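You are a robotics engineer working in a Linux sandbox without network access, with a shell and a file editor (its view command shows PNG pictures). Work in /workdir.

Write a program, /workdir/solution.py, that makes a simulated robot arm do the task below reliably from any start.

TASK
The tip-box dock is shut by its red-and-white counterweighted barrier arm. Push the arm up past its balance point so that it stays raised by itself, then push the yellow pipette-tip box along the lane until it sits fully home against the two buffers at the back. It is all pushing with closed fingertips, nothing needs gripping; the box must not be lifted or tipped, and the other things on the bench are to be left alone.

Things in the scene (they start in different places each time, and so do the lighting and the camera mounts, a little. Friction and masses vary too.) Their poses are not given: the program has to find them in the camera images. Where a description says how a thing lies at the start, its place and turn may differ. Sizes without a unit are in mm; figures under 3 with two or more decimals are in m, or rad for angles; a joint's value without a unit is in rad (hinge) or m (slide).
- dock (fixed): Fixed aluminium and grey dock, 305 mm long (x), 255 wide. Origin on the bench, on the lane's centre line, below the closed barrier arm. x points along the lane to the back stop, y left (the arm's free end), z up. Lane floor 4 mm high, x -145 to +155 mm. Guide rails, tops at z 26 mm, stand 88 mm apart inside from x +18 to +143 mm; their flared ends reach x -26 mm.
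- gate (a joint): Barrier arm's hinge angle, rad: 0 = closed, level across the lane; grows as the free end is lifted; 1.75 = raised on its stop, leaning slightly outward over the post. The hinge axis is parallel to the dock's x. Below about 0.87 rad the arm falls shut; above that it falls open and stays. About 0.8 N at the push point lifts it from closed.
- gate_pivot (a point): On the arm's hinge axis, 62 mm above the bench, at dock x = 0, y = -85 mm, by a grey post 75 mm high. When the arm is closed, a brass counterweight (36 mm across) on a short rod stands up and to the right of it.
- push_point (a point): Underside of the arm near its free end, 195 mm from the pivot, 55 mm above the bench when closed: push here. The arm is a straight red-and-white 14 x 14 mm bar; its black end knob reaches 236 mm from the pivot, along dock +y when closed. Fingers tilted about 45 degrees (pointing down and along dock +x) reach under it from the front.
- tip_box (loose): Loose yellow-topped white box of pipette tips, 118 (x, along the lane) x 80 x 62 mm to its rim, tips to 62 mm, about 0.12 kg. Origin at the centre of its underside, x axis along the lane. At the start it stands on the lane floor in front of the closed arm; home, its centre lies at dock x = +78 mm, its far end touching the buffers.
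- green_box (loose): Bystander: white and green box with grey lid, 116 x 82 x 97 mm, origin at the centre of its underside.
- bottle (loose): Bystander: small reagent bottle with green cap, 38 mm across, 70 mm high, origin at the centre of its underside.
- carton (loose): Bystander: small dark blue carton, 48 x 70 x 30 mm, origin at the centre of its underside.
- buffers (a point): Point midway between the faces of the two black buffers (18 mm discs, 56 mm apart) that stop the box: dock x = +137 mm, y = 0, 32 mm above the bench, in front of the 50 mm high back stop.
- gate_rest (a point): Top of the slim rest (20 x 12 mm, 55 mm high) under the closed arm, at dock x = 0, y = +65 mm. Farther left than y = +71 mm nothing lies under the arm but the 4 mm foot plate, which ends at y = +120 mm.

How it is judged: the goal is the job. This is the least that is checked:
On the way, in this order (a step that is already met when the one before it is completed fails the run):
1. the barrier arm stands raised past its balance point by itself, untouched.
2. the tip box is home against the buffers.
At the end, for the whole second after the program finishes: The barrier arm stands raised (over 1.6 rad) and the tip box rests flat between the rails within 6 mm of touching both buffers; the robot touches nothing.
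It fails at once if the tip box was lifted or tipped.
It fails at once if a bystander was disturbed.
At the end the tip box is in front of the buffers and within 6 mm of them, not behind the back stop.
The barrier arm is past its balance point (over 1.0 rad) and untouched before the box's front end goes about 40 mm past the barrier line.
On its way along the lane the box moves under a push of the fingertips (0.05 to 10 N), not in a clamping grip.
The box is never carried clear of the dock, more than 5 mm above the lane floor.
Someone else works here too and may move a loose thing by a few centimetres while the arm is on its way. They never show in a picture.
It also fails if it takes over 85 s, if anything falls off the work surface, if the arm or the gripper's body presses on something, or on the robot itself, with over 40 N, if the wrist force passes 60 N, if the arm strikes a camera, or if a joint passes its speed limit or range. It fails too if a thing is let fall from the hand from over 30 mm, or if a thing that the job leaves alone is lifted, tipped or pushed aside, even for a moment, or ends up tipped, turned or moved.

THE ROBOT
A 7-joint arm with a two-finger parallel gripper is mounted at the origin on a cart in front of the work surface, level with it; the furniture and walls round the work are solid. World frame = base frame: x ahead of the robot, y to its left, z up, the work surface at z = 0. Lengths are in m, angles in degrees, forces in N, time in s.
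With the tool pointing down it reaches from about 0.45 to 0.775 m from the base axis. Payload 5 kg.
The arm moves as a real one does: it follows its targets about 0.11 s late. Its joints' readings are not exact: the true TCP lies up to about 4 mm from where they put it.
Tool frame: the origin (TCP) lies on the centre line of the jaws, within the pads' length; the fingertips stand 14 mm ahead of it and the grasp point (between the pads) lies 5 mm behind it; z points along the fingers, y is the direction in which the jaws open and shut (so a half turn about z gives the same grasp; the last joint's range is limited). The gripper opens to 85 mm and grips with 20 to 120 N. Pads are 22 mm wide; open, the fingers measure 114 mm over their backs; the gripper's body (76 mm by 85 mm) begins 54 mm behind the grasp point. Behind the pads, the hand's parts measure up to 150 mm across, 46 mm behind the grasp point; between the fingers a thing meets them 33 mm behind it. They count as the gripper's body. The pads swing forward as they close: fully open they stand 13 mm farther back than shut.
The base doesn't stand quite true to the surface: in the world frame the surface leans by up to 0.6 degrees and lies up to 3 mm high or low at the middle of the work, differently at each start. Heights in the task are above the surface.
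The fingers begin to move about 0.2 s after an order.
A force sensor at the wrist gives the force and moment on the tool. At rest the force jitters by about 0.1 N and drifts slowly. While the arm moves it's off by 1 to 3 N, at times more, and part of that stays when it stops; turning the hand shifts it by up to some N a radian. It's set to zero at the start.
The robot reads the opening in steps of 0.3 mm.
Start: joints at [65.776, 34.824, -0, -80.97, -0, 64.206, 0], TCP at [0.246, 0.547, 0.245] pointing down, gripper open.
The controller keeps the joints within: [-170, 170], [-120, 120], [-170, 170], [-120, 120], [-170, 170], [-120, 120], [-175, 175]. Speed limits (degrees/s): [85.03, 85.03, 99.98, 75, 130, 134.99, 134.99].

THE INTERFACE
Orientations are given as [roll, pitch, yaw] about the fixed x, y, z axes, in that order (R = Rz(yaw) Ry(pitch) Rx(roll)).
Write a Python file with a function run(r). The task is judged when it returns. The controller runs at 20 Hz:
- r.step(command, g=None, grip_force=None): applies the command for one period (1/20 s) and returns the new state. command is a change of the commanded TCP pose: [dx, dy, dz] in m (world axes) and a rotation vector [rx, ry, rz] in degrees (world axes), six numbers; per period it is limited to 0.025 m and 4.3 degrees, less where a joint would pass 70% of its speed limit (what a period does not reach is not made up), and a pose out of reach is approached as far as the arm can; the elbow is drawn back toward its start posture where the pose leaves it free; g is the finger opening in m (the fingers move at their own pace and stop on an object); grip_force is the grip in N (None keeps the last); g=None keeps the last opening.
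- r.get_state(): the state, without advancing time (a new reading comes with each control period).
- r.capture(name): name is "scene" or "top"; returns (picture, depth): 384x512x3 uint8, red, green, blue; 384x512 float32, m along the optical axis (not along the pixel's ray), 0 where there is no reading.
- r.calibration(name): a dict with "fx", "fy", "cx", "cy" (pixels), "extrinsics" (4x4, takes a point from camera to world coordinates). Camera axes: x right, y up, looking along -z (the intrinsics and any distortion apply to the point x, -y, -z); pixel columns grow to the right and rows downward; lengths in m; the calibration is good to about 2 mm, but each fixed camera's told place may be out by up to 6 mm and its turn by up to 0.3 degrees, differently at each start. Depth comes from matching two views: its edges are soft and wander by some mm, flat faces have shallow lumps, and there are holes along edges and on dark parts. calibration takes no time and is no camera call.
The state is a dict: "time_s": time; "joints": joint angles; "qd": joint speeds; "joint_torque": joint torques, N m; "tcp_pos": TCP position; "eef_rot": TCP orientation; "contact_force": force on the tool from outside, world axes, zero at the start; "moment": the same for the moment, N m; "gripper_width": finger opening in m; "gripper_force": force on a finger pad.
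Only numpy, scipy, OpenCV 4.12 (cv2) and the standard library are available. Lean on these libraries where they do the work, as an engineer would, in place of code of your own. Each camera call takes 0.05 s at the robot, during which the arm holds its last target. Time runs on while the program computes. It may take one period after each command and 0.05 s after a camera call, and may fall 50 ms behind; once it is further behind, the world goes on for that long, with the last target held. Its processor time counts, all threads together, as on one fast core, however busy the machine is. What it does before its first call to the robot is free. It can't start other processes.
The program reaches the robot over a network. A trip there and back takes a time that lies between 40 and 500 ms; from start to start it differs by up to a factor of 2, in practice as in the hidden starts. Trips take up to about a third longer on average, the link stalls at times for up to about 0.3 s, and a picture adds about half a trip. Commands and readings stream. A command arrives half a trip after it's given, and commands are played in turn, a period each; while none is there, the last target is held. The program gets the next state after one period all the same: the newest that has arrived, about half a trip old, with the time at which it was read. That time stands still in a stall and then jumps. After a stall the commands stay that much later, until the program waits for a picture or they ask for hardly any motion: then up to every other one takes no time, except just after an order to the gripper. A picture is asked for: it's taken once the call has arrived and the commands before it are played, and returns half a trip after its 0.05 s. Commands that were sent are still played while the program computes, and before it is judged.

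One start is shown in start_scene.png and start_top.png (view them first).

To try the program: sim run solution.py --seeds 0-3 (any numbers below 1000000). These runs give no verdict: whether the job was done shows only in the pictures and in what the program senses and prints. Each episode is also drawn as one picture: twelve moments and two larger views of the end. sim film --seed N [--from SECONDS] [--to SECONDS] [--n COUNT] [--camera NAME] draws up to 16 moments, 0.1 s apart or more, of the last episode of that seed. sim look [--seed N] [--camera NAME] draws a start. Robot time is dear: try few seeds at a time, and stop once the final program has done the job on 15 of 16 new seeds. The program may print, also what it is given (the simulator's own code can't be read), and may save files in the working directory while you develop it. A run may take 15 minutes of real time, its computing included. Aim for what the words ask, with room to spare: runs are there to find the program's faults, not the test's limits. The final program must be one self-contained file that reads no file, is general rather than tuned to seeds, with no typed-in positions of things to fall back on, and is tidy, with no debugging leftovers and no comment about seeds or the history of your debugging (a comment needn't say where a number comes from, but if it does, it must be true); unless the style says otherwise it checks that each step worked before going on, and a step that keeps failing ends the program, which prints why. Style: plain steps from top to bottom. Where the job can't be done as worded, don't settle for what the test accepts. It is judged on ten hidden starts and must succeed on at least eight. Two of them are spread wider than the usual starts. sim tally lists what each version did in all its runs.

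View /workdir/start_scene.png

View /workdir/start_top.png

```bash
cd /workdir; ls -la; sim --help; sim run --help; sim look --help; sim film --help; nproc; python3 -c "import matplotlib; print(matplotlib.__version__)"
```

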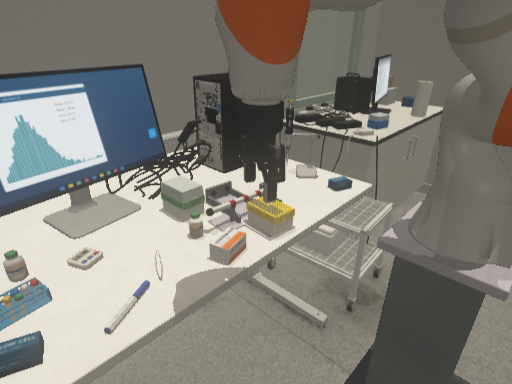

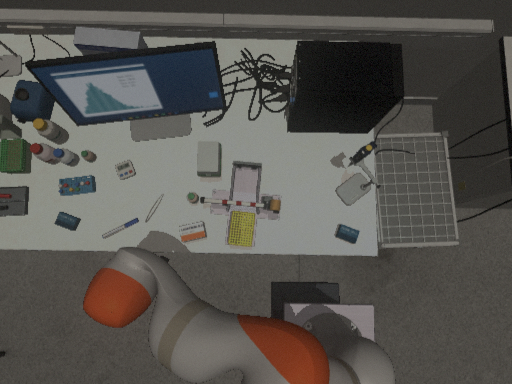

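```text
total 556
drwxr-xr-x  3 agent agent   4096 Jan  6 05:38 .
drwxr-xr-x 23 root  root    4096 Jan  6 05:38 ..
drwxr-xr-x  2 agent agent   4096 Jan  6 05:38 pics
-rw-r--r--  1 agent agent 244381 Jan  1  1970 start_scene.png
-rw-r--r--  1 agent agent 310241 Jan  1  1970 start_top.png
usage: sim [-h] {run,look,film,tally} ...

positional arguments:
  {run,look,film,tally}

options:
  -h, --help            show this help message and exit
usage: sim run [-h] [--seeds SEEDS] [--film] program

positional arguments:
  program

options:
  -h, --help     show this help message and exit
  --seeds SEEDS
  --film
usage: sim look [-h] [--seed SEED] [--camera CAMERA]

options:
  -h, --help       show this help message and exit
  --seed SEED
  --camera CAMERA
usage: sim film [-h] [--seed SEED] [--from START] [--to STOP] [--n N]
                [--camera CAMERA]

options:
  -h, --help       show this help message and exit
  --seed SEED
  --from START
  --to STOP
  --n N
  --camera CAMERA
4
Traceback (most recent call last):
  File "<string>", line 1, in <module>
    import matplotlib; print(matplotlib.__version__)
    ^^^^^^^^^^^^^^^^^
ModuleNotFoundError: No module named 'matplotlib'
```

```bash
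cd /workdir; mkdir -p data; cat > grab.py <<'E'
import numpy as np, pickle, time, os
def run(r):
    d={}
    d['s']=r.get_state()
    for n in ('top','scene'):
        d[n]=[r.capture(n) for _ in range(3)]
        d[n+'_cal']=r.calibration(n)
    print(d['s'],d['top_cal'],d['scene_cal'],r.get_state()['time_s'])
    k=len(os.listdir('data'))
    pickle.dump(d,open('data/g%d.pkl'%k,'wb'))
E
sim run grab.py --seeds 0-5; ls data pics; sim look --seed 1; sim look --seed 1 --camera foo
```

```text
seed 0: ran (3.04 s)
  peaks (forces smoothed over 0.04 s; joint_speed as a share of its limit): {'wrist_N': 0.02, 'joint_speed': 0.0}
  printed:
    {'time_s': 0.0, 'joints': array([ 6.57738302e+01,  3.48234250e+01,  3.29448955e-03, -8.09697154e+01,
           -1.48459134e-06,  6.42011764e+01,  3.25365407e-03]), 'qd': array([-0.03430211, -0.01563292, -0.04167248,  0.0221156 ,  0.02723486,
            0.09949425,  0.00637297]), 'joint_torque': array([-1.77716310e-01, -5.85422460e+01, -4.94474507e-01,  2.38115326e+01,
           -6.43896432e-01,  2.17161805e-02,  2.88300916e-02]), 'tcp_pos': array([0.24618162, 0.54718865, 0.24533532]), 'eef_rot': array([-1.79998120e+02, -5.68313412e-03,  6.57732815e+01]), 'contact_force': array([0., 0., 0.]), 'moment': array([-0.00136607, -0.00088362, -0.00205479]), 'gripper_force': 0.0, 'gripper_width': 0.08552599999999999} {'fx': 371.71795079532757, 'fy': 371.71795079532757, 'cx': 259.6182778159155, 'cy': 189.2410428593287, 'extrinsics': array([[ 0.00262167,  0.98831015, -0.15243416,  0.3567086 ],
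           [-0.99999076,  0.0020718 , -0.00376601,  0.26387923],
           [-0.00340617,  0.15244263,  0.98830645,  1.36951687],
           [ 0.        ,  0.        ,  0.        ,  1.        ]])} {'fx': 329.882284381185, 'fy': 329.882284381185, 'cx': 250.56809497296712, 'cy': 190.96490912805118, 'extrinsics': array([[-0.74442335,  0.25675431, -0.61636929, -0.10300728],
           [-0.66711377, -0.32493316,  0.67035637,  0.91873287],
           [-0.02816193,  0.91021737,  0.41317217,  0.48575631],
           [ 0.        ,  0.        ,  0.        ,  1.        ]])} 1.6583
seed 1: ran (3.37 s)
  peaks (forces smoothed over 0.04 s; joint_speed as a share of its limit): {'wrist_N': 0.03, 'joint_speed': 0.0}
  printed:
    {'time_s': 0.0, 'joints': array([ 6.57759194e+01,  3.48253352e+01,  3.82736681e-04, -8.09717941e+01,
            5.86244936e-04,  6.42066972e+01, -8.71548091e-04]), 'qd': array([-0.04424164,  0.00395403,  0.0559456 ,  0.04614928,  0.03257283,
            0.02871102,  0.02781078]), 'joint_torque': array([-4.65692042e-01, -5.81996415e+01, -6.12978292e-01,  2.39758859e+01,
           -6.31451352e-01,  9.03582995e-03,  2.82744846e-02]), 'tcp_pos': array([0.24616543, 0.5471433 , 0.24530225]), 'eef_rot': array([-1.79999254e+02,  3.82652013e-03,  6.57768501e+01]), 'contact_force': array([0., 0., 0.]), 'moment': array([ 0.00202768, -0.00463924,  0.00137257]), 'gripper_force': 0.0, 'gripper_width': 0.08552599999999999} {'fx': 371.71795079532757, 'fy': 371.71795079532757, 'cx': 259.6182778159155, 'cy': 189.2410428593287, 'extrinsics': array([[-0.01912531,  0.99258463, -0.12004152,  0.36753297],
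           [-0.99980499, -0.01839589,  0.00718173,  0.26155742],
           [ 0.0049202 ,  0.12015547,  0.9927429 ,  1.36364149],
           [ 0.        ,  0.        ,  0.        ,  1.        ]])} {'fx': 329.882284381185, 'fy': 329.882284381185, 'cx': 250.56809497296712, 'cy': 190.96490912805118, 'extrinsics': array([[-0.71736291,  0.29177973, -0.63265713, -0.08291023],
           [-0.69669824, -0.29857998,  0.65227414,  0.94007573],
           [ 0.00142162,  0.90868839,  0.41747263,  0.48664711],
           [ 0.        ,  0.        ,  0.        ,  1.        ]])} 1.975
seed 2: ran (2.74 s)
  peaks (forces smoothed over 0.04 s; joint_speed as a share of its limit): {'wrist_N': 0.03, 'joint_speed': 0.0}
  printed:
    {'time_s': 0.0, 'joints': array([ 6.57787276e+01,  3.48254092e+01,  1.73116744e-03, -8.09699116e+01,
           -1.67607334e-03,  6.42083757e+01,  5.15625302e-04]), 'qd': array([ 0.04844607,  0.02809732,  0.01575582, -0.02780546,  0.02506894,
           -0.00186852,  0.00819935]), 'joint_torque': array([-1.11687364e-01, -5.86106258e+01, -4.96332275e-01,  2.37812529e+01,
           -6.32035030e-01,  2.95265137e-02, -4.97195345e-03]), 'tcp_pos': array([0.2461386 , 0.5471626 , 0.24531331]), 'eef_rot': array([1.79999480e+02, 3.69646256e-03, 6.57803625e+01]), 'contact_force': array([0., 0., 0.]), 'moment': array([ 0.00051066,  0.00266417, -0.00145101]), 'gripper_force': 0.0, 'gripper_width': 0.08552599999999999} {'fx': 371.71795079532757, 'fy': 371.71795079532757, 'cx': 259.6182778159155, 'cy': 189.2410428593287, 'extrinsics': array([[-0.02913742,  0.98821546, -0.15027048,  0.34007287],
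           [-0.99947536, -0.03093038, -0.00960763,  0.24363805],
           [-0.01414234,  0.1499117 ,  0.98859824,  1.39012345],
           [ 0.        ,  0.        ,  0.        ,  1.        ]])} {'fx': 329.882284381185, 'fy': 329.882284381185, 'cx': 250.56809497296712, 'cy': 190.96490912805118, 'extrinsics': array([[-0.72557762,  0.28669623, -0.62557365, -0.10861692],
           [-0.68812683, -0.30798328,  0.65698385,  0.91773255],
           [-0.00431143,  0.90716678,  0.42074914,  0.49072079],
           [ 0.        ,  0.        ,  0.        ,  1.        ]])} 1.3833
seed 3: ran (3.36 s)
  peaks (forces smoothed over 0.04 s; joint_speed as a share of its limit): {'wrist_N': 0.02, 'joint_speed': 0.0}
  printed:
    {'time_s': 0.0, 'joints': array([ 6.57766954e+01,  3.48250288e+01, -3.51771579e-04, -8.09701478e+01,
            3.39958840e-03,  6.42056039e+01,  1.17547967e-03]), 'qd': array([ 0.00297468,  0.02602211, -0.01016252, -0.037814  , -0.00027457,
           -0.04342891, -0.00418901]), 'joint_torque': array([ 4.52688615e-01, -5.85833999e+01, -2.25778332e-01,  2.37579031e+01,
           -6.10159266e-01,  4.64369111e-02,  3.48086910e-02]), 'tcp_pos': array([0.24616094, 0.54716645, 0.2453158 ]), 'eef_rot': array([-1.79997140e+02,  7.80580311e-04,  6.57737518e+01]), 'contact_force': array([0., 0., 0.]), 'moment': array([-0.00134951, -0.00187606, -0.00286883]), 'gripper_force': 0.0, 'gripper_width': 0.08552599999999999} {'fx': 371.71795079532757, 'fy': 371.71795079532757, 'cx': 259.6182778159155, 'cy': 189.2410428593287, 'extrinsics': array([[-0.01234653,  0.98930052, -0.14536862,  0.34403216],
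           [-0.99989664, -0.01328616, -0.00549467,  0.24887614],
           [-0.00736727,  0.14528575,  0.98936231,  1.38172079],
           [ 0.        ,  0.        ,  0.        ,  1.        ]])} {'fx': 329.882284381185, 'fy': 329.882284381185, 'cx': 250.56809497296712, 'cy': 190.96490912805118, 'extrinsics': array([[-0.71414776,  0.29186813, -0.63624365, -0.10304646],
           [-0.69988153, -0.28135677,  0.65650911,  0.93139716],
           [ 0.01260263,  0.91413968,  0.40520342,  0.48527785],
           [ 0.        ,  0.        ,  0.        ,  1.        ]])} 1.9667
seed 4: ran (3.14 s)
  peaks (forces smoothed over 0.04 s; joint_speed as a share of its limit): {'wrist_N': 0.03, 'joint_speed': 0.0}
  printed:
    {'time_s': 0.0, 'joints': array([ 6.57764070e+01,  3.48254191e+01,  1.13728082e-03, -8.09684777e+01,
            1.02263354e-03,  6.42054555e+01, -3.34902332e-03]), 'qd': array([-0.00823213, -0.03374631, -0.01209541,  0.00808336,  0.01581697,
           -0.0025162 , -0.00083281]), 'joint_torque': array([-3.00238397e-01, -5.82501107e+01, -5.79284950e-01,  2.39463792e+01,
           -6.59061502e-01,  3.98682554e-02, -1.25806968e-02]), 'tcp_pos': array([0.24616567, 0.54717896, 0.24532221]), 'eef_rot': array([-1.79998430e+02, -6.47753442e-04,  6.57802446e+01]), 'contact_force': array([0., 0., 0.]), 'moment': array([ 0.00532861, -0.00382723,  0.00572232]), 'gripper_force': 0.0, 'gripper_width': 0.08552599999999999} {'fx': 371.71795079532757, 'fy': 371.71795079532757, 'cx': 259.6182778159155, 'cy': 189.2410428593287, 'extrinsics': array([[-0.03262065,  0.98835662, -0.14861721,  0.36642977],
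           [-0.99945001, -0.03137021,  0.01075081,  0.26141806],
           [ 0.00596348,  0.14888617,  0.98883636,  1.36289939],
           [ 0.        ,  0.        ,  0.        ,  1.        ]])} {'fx': 329.882284381185, 'fy': 329.882284381185, 'cx': 250.56809497296712, 'cy': 190.96490912805118, 'extrinsics': array([[-0.72770431,  0.30230616, -0.6156764 , -0.08873061],
           [-0.68577096, -0.30388714,  0.66134015,  0.94450692],
           [ 0.01283106,  0.90347307,  0.42845276,  0.50908601],
           [ 0.        ,  0.        ,  0.        ,  1.        ]])} 1.7583
seed 5: ran (3.19 s)
  peaks (forces smoothed over 0.04 s; joint_speed as a share of its limit): {'wrist_N': 0.03, 'joint_speed': 0.0}
  printed:
    {'time_s': 0.0, 'joints': array([ 6.57768639e+01,  3.48232116e+01,  5.93340874e-04, -8.09733200e+01,
            1.41037713e-03,  6.42028390e+01, -3.98250905e-03]), 'qd': array([-0.02711411, -0.04112106,  0.02759926, -0.00867605,  0.02772095,
           -0.0691877 , -0.02764936]), 'joint_torque': array([-2.31415766e-01, -5.86688378e+01, -5.30590589e-01,  2.37275420e+01,
           -6.58354641e-01,  2.37739928e-02,  4.15228702e-02]), 'tcp_pos': array([0.24615578, 0.54715996, 0.24531489]), 'eef_rot': array([-1.79998391e+02, -6.29489280e-04,  6.57807197e+01]), 'contact_force': array([0., 0., 0.]), 'moment': array([-0.00045033,  0.00120539,  0.00193225]), 'gripper_force': 0.0, 'gripper_width': 0.08552599999999999} {'fx': 371.71795079532757, 'fy': 371.71795079532757, 'cx': 259.6182778159155, 'cy': 189.2410428593287, 'extrinsics': array([[-0.01970166,  0.98694936, -0.15982119,  0.33311608],
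           [-0.99977755, -0.02065167, -0.0042852 ,  0.24727171],
           [-0.00752985,  0.15970121,  0.98713668,  1.3880232 ],
           [ 0.        ,  0.        ,  0.        ,  1.        ]])} {'fx': 329.882284381185, 'fy': 329.882284381185, 'cx': 250.56809497296712, 'cy': 190.96490912805118, 'extrinsics': array([[-0.71828934,  0.25851963, -0.6459319 , -0.09609975],
           [-0.69553833, -0.28941774,  0.6576198 ,  0.94493666],
           [-0.01693653,  0.92163169,  0.38769599,  0.48573171],
           [ 0.        ,  0.        ,  0.        ,  1.        ]])} 1.8083
6 run
data:
g0.pkl
g1.pkl
g2.pkl
g3.pkl
g4.pkl
g5.pkl

pics:
picture: /workdir/pics/look_1.png
refused: cameras: scene, top
```

```bash
cd /workdir; cat > viz.py <<'E'
import numpy as np, pickle, cv2
def cloud(dep,c):
    v,u=np.indices(dep.shape)
    p=np.stack([(u-c['cx'])/c['fx']*dep,-(v-c['cy'])/c['fy']*dep,-dep],-1)
    E=c['extrinsics'];return p@E[:3,:3].T+E[:3,3]
rows=[]
for k in range(6):
    d=pickle.load(open(f'data/g{k}.pkl','rb'))
    im,dep=d['top'][0];P=cloud(dep,d['top_cal'])
    sl=np.s_[120:280,165:325]
    a=cv2.resize(im[sl][...,::-1],None,fx=4,fy=4,interpolation=cv2.INTER_CUBIC)
    z=cv2.applyColorMap(np.clip((P[...,2]+.01)/.11*255,0,255).astype('u1'),cv2.COLORMAP_TURBO);z[dep==0]=0
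    b=cv2.resize(z[sl],None,fx=4,fy=4,interpolation=cv2.INTER_NEAREST)
    s=cv2.resize(d['scene'][0][0][130:290,170:330,::-1],None,fx=4,fy=4,interpolation=cv2.INTER_CUBIC)
    rows.append(np.hstack([a,b,s]))
cv2.imwrite('v0.png',np.vstack(rows[:3]));cv2.imwrite('v1.png',np.vstack(rows[3:]))
E
python3 viz.py
```

View /workdir/v0.png

View /workdir/v1.png

View /workdir/pics/look_1.png

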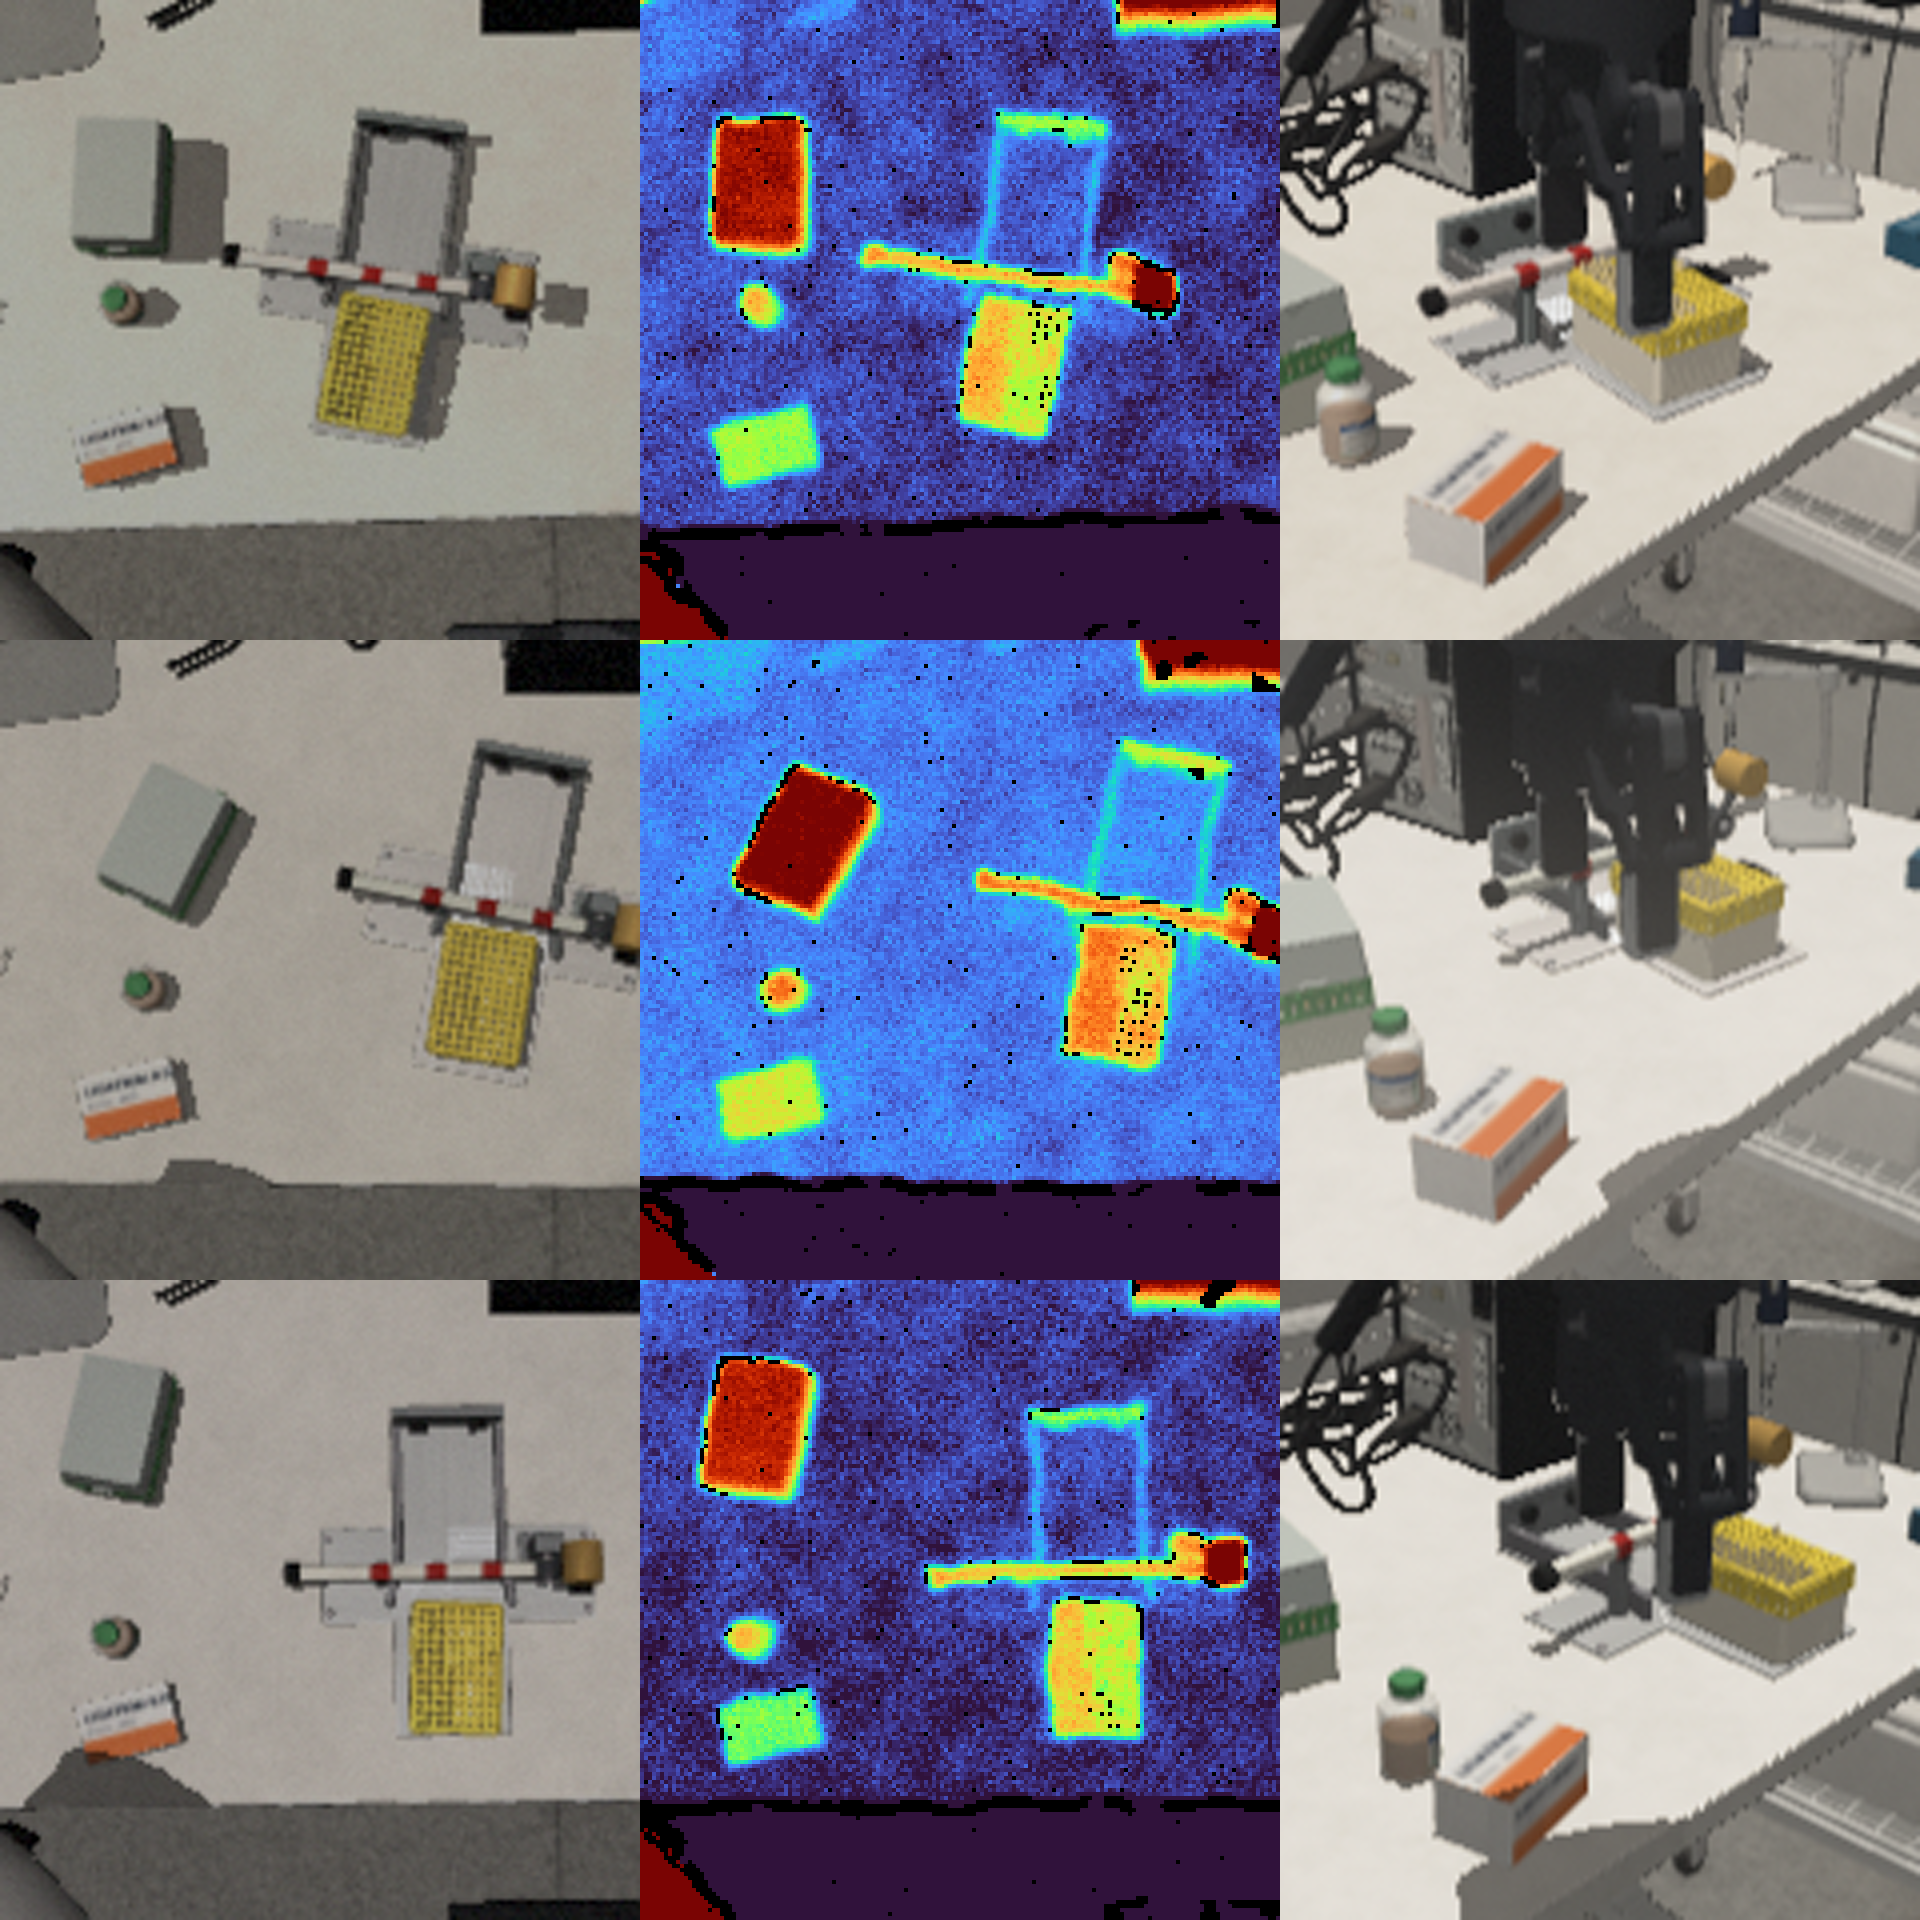

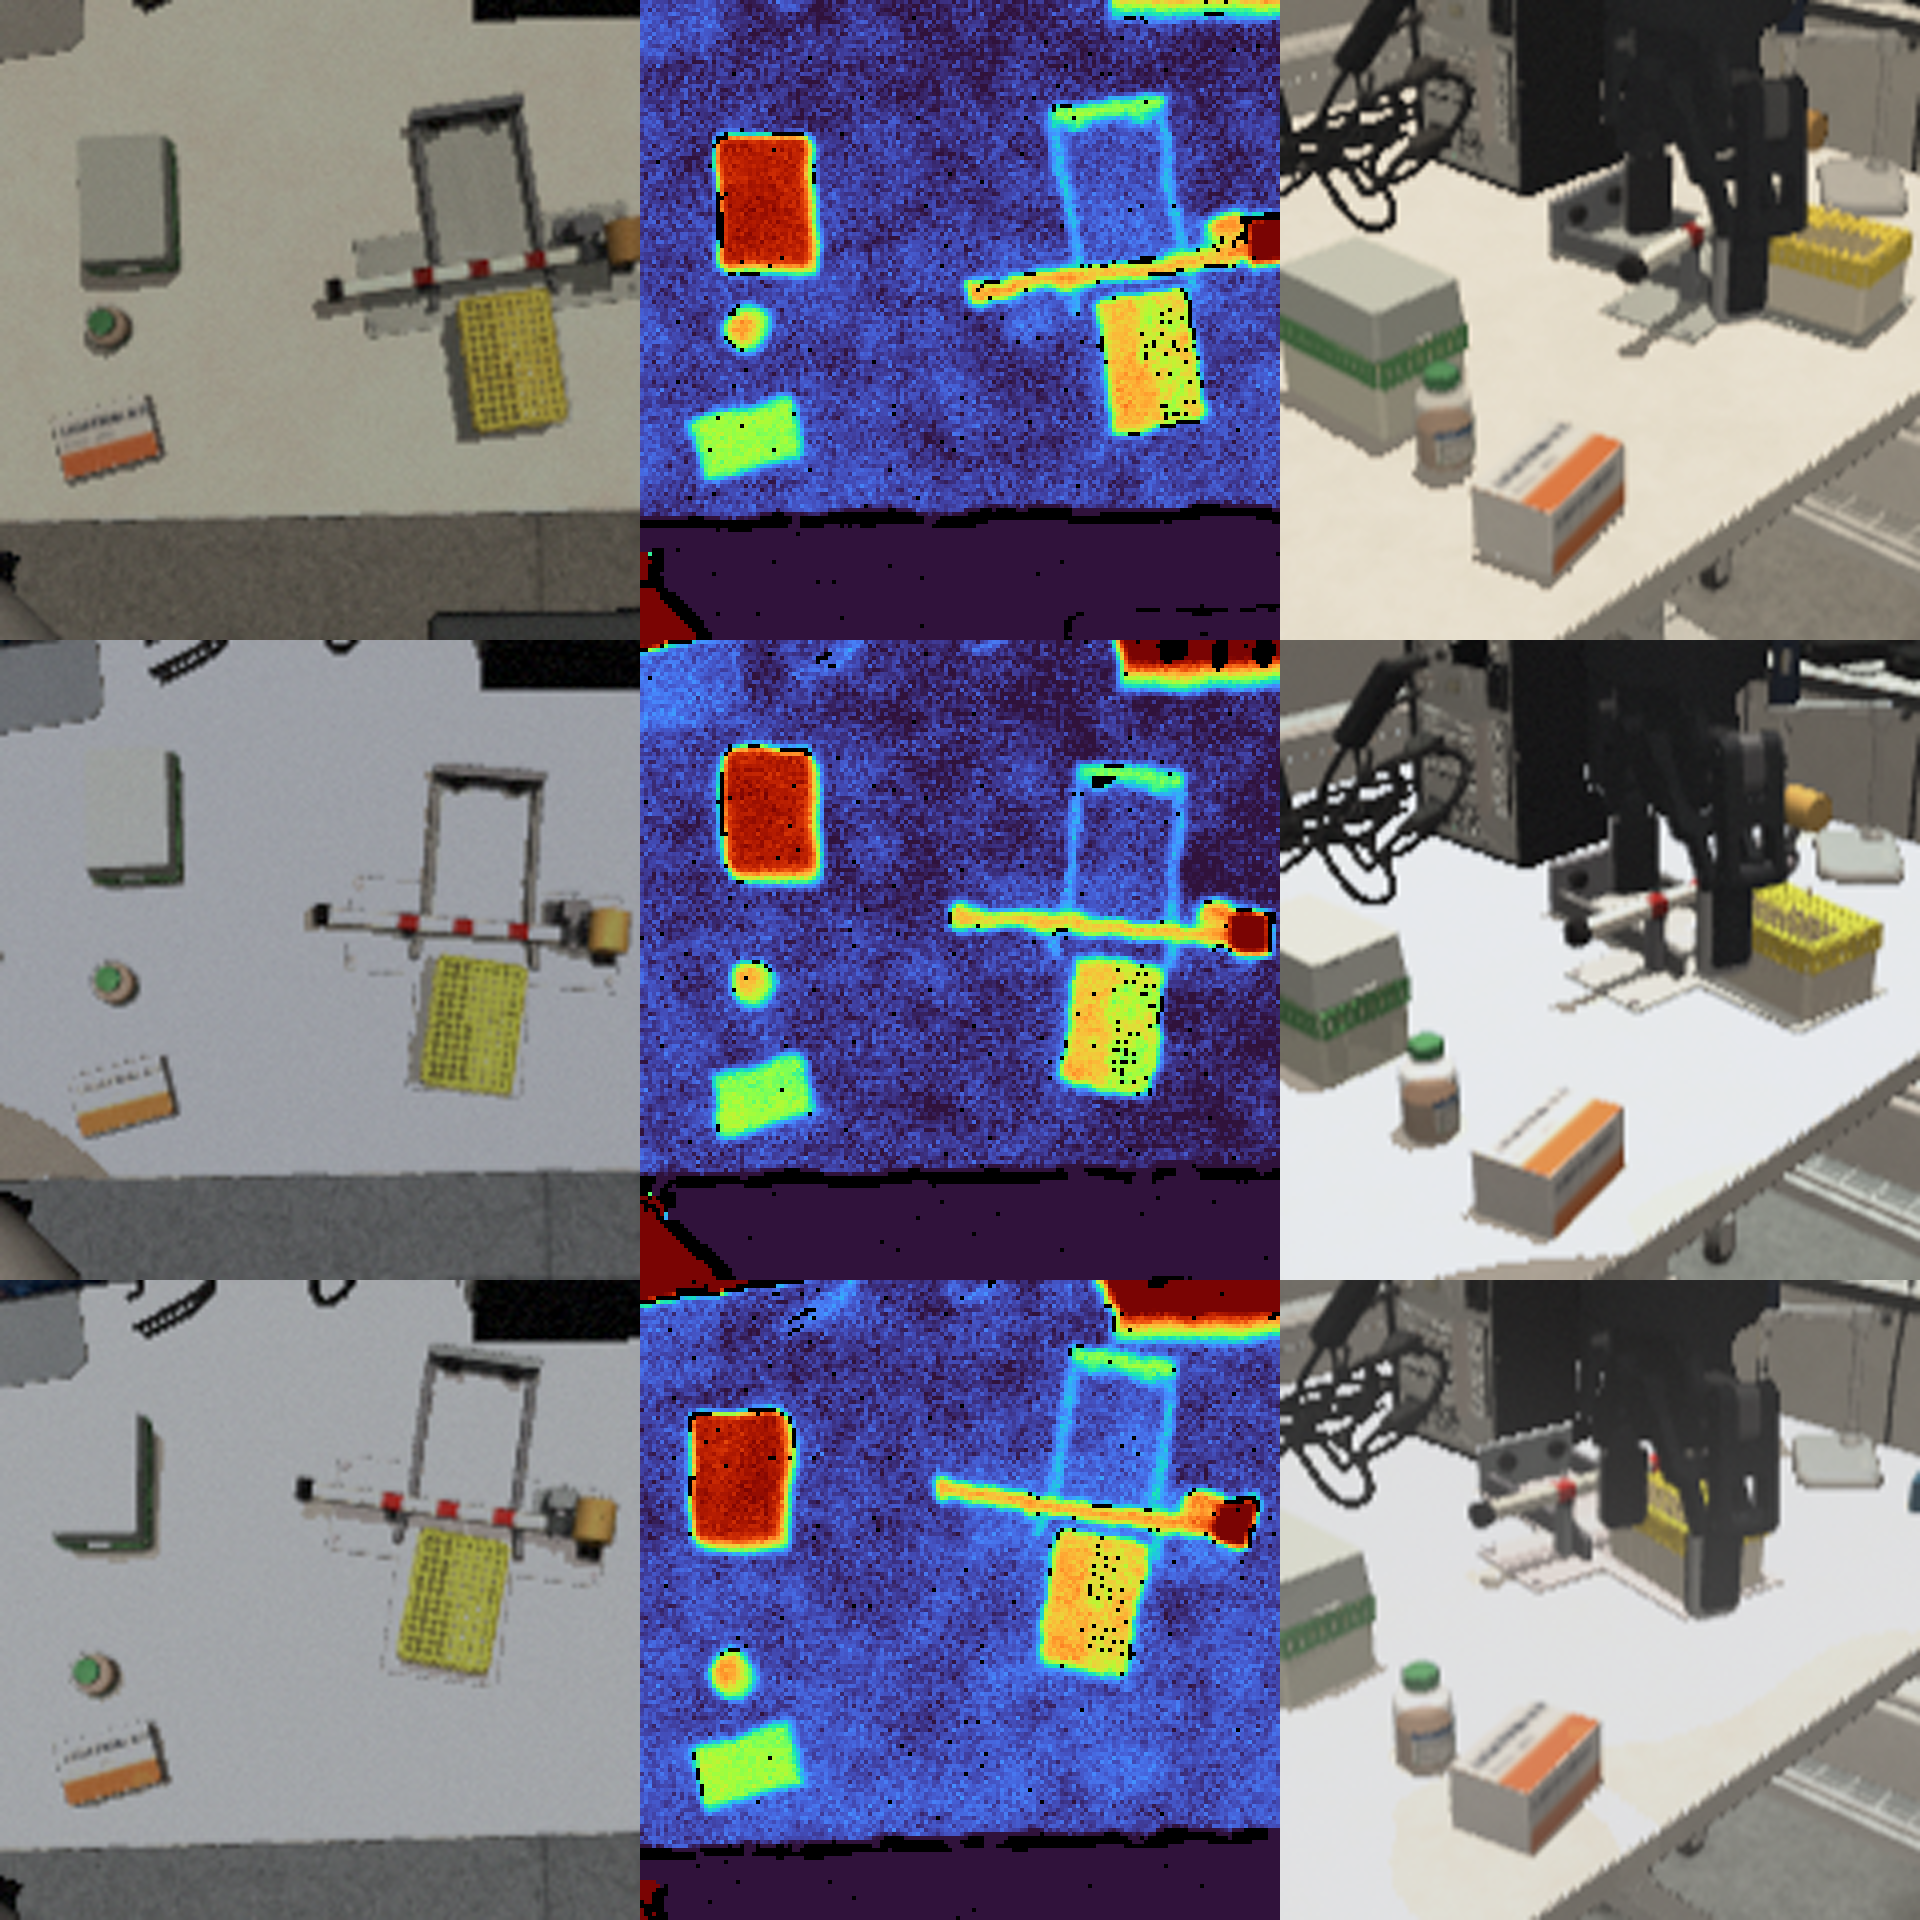

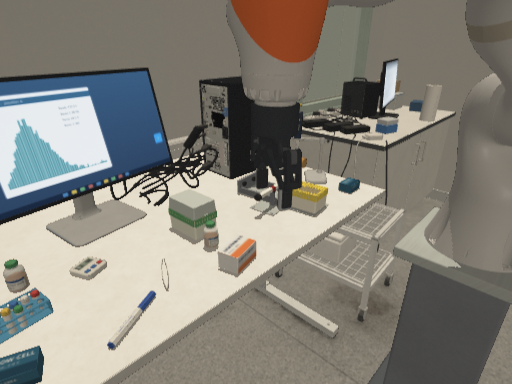

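```bash
cd /workdir; cat > an.py <<'E'
import numpy as np, pickle, cv2
from scipy import ndimage as ni
np.set_printoptions(precision=4,suppress=True,linewidth=150)
def cloud(dep,c):
    v,u=np.indices(dep.shape)
    p=np.stack([(u-c['cx'])/c['fx']*dep,-(v-c['cy'])/c['fy']*dep,-dep],-1)
    E=c['extrinsics'];return p@E[:3,:3].T+E[:3,3]
def onz(uv,c,z):
    uv=np.atleast_2d(uv);E=c['extrinsics']
    d=np.c_[(uv[:,0]-c['cx'])/c['fx'],-(uv[:,1]-c['cy'])/c['fy'],-np.ones(len(uv))]@E[:3,:3].T
    return E[:3,3]+d*((z-E[2,3])/d[:,2])[:,None]
if __name__=='__main__':
  for k in range(6):
    d=pickle.load(open(f'data/g{k}.pkl','rb'));print('---',k)
    for n in('top','scene'):
        im,dep=d[n][0];c=d[n+'_cal'];P=cloud(dep,c)
        m=(dep>0)&(abs(P[...,2])<.02)&(P[...,0]>.42)&(P[...,0]<.8)&(P[...,1]>-.1)&(P[...,1]<.6)
        Q=P[m]
        for _ in range(4):
            A=np.c_[Q[:,0]-.6,Q[:,1]-.25,np.ones(len(Q))];w=np.linalg.lstsq(A,Q[:,2],rcond=None)[0];e=Q[:,2]-A@w;Q=Q[abs(e)<2.5*e.std()]
        print(n,'plane',w,e.std(),'frame diff',(d[n][1][1]-dep)[m&(d[n][1][1]>0)].std())
        h=cv2.cvtColor(im,cv2.COLOR_RGB2HSV)
        red=((h[...,0]<6)|(h[...,0]>170))&(h[...,1]>130)&(h[...,2]>50)&(abs(P[...,2]-.06)<.04)&(P[...,1]<.5)
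        yel=(h[...,0]>21)&(h[...,0]<36)&(h[...,1]>110)&(abs(P[...,2]-.06)<.04)&(P[...,1]<.5)
        for nm,mm,z in(('red',red,.069),('yel',yel,.064)):
            N,l,s,ce=cv2.connectedComponentsWithStats(mm.astype('u1'))
            for i in range(1,N):
                if s[i,4]>5:print('  ',nm,s[i,4],onz(ce[i],c,z)[0],np.median(P[l==i],0),np.median(h[l==i],0))
E
python3 an.py; python3 - <<'E'
import pickle,cv2,numpy as np
o=[]
for k in (0,2,4):
    d=pickle.load(open(f'/workdir/data/g{k}.pkl','rb'))
    a=np.mean([x[0] for x in d['top']],0).astype('u1')[140:240,215:325,::-1]
    b=np.mean([x[0] for x in d['scene']],0).astype('u1')[145:245,205:315,::-1]
    o.append(np.vstack([cv2.resize(x,None,fx=6,fy=6,interpolation=cv2.INTER_NEAREST) for x in(a,b)]))
cv2.imwrite('/workdir/v0.png',np.hstack(o))
E
```

View /workdir/v0.png

```text
--- 0
top plane [ 0.002   0.0093 -0.0025] 0.0037433882892311072 frame diff 0.0046871915
   red 15 [0.5516 0.3134 0.069 ] [0.5518 0.3128 0.0634] [  2. 193. 127.]
   red 14 [0.5446 0.2635 0.069 ] [0.5457 0.2626 0.0586] [  1.  197.5 124. ]
   red 14 [0.5357 0.2134 0.069 ] [0.5372 0.2121 0.0609] [  1.  193.  124.5]
   yel 708 [0.4646 0.2654 0.064 ] [0.4641 0.266  0.0551] [ 25. 157. 146.]
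scene plane [ 0.0094  0.0089 -0.0053] 0.0027092150151506907 frame diff 0.004056198
   red 15 [0.5214 0.2812 0.069 ] [0.5336 0.2686 0.0593] [  1. 172. 133.]
   red 25 [0.5239 0.3329 0.069 ] [0.5439 0.3126 0.054 ] [  1. 181. 108.]
   yel 91 [0.475  0.3177 0.064 ] [0.4946 0.2977 0.0506] [ 24. 171. 178.]
   yel 285 [0.3993 0.2892 0.064 ] [0.4098 0.2657 0.0532] [ 24. 170. 168.]
--- 1
top plane [-0.0007  0.0046  0.0063] 0.0034908760757726247 frame diff 0.004467455
   red 18 [0.5772 0.2234 0.069 ] [0.5762 0.2231 0.0689] [  2.  191.  100.5]
   red 16 [0.5673 0.1736 0.069 ] [0.5667 0.173  0.0689] [  1.5 191.  103.5]
   red 16 [0.5569 0.1244 0.069 ] [0.5576 0.1239 0.0651] [  1.  192.5 101.5]
   yel 716 [0.4908 0.1797 0.064 ] [0.4911 0.1809 0.0665] [ 24. 159. 150.]
scene plane [0.0007 0.0091 0.0026] 0.001785303728512134 frame diff 0.0038439087
   yel 239 [0.434  0.1914 0.064 ] [0.4338 0.182  0.0618] [ 24. 135. 164.]
--- 2
top plane [ 0.0056 -0.0002 -0.0041] 0.003581956596989393 frame diff 0.0046864226
   red 16 [0.5252 0.2567 0.069 ] [0.5269 0.2568 0.0532] [  1.  194.5 116. ]
   red 12 [0.5263 0.2068 0.069 ] [0.5269 0.2064 0.054 ] [  1. 194. 118.]
   red 13 [0.5251 0.1568 0.069 ] [0.5269 0.1544 0.0579] [  1. 192. 118.]
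   yel 696 [0.4397 0.1911 0.064 ] [0.4415 0.1915 0.0532] [ 25. 157. 158.]
scene plane [ 0.0145 -0.0019  0.0006] 0.0024187984459729216 frame diff 0.0041100034
   red 16 [0.5158 0.2709 0.069 ] [0.5287 0.2576 0.0615] [  1.  177.  116.5]
   yel 460 [0.4114 0.2148 0.064 ] [0.4147 0.2035 0.0602] [ 25.  166.  161.5]
--- 3
top plane [-0.0116  0.0013 -0.0037] 0.0036405498279285207 frame diff 0.0045077503
   red 16 [0.5385 0.1148 0.069 ] [0.54   0.1127 0.0566] [  1. 190.  92.]
   red 15 [0.5318 0.1643 0.069 ] [0.5317 0.1623 0.0578] [  2. 195.  92.]
   red 16 [0.5251 0.214  0.069 ] [0.5243 0.2136 0.0653] [  2.  201.5  90.5]
   yel 731 [0.4504 0.1406 0.064 ] [0.4498 0.1412 0.0569] [ 25. 158. 138.]
scene plane [-0.0042 -0.0005 -0.0028] 0.0021979274093411163 frame diff 0.003709713
   red 12 [0.516  0.2218 0.069 ] [0.5269 0.2044 0.0583] [  2.  168.5 111.5]
   yel 382 [0.4204 0.1576 0.064 ] [0.4272 0.1555 0.0574] [ 24.  166.5 158. ]
--- 4
top plane [-0.0032  0.0074 -0.0052] 0.003750158595133856 frame diff 0.004762284
   red 14 [0.5423 0.2278 0.069 ] [0.5441 0.2265 0.0605] [  1.  195.5 126. ]
   red 15 [0.5372 0.1778 0.069 ] [0.5397 0.1758 0.0554] [  1. 195. 126.]
   red 16 [0.5322 0.1281 0.069 ] [0.5332 0.1265 0.0564] [  1.  194.5 124.5]
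   yel 675 [0.4501 0.1732 0.064 ] [0.4499 0.1738 0.0532] [ 30. 149. 142.]
scene plane [-0.      0.0051  0.003 ] 0.0020140035146207365 frame diff 0.004084811
   red 19 [0.5385 0.2377 0.069 ] [0.543  0.2317 0.0653] [  1. 179.  86.]
   yel 408 [0.4268 0.1898 0.064 ] [0.4245 0.1876 0.0652] [ 26. 162. 161.]
--- 5
top plane [-0.008  -0.0026 -0.0015] 0.0035559084573205967 frame diff 0.004475656
   red 15 [0.6103 0.2359 0.069 ] [0.6113 0.237  0.0627] [  1. 195. 142.]
   red 13 [0.6036 0.1871 0.069 ] [0.6038 0.1871 0.0622] [  1. 192. 153.]
   red 15 [0.5945 0.1371 0.069 ] [0.5946 0.1358 0.0634] [  1. 190. 153.]
   yel 690 [0.5226 0.1848 0.064 ] [0.5229 0.1855 0.06  ] [ 30. 146. 149.]
scene plane [-0.006  -0.0026  0.0061] 0.002034377337786933 frame diff 0.003856115
   red 8 [0.6151 0.2332 0.069 ] [0.6112 0.2369 0.0712] [  1.  151.5 160. ]
   yel 9 [0.569  0.1651 0.064 ] [0.5473 0.1956 0.0809] [ 26. 146. 196.]
   yel 58 [0.516  0.2262 0.064 ] [0.517  0.2277 0.0662] [ 24.  130.  141.5]
```

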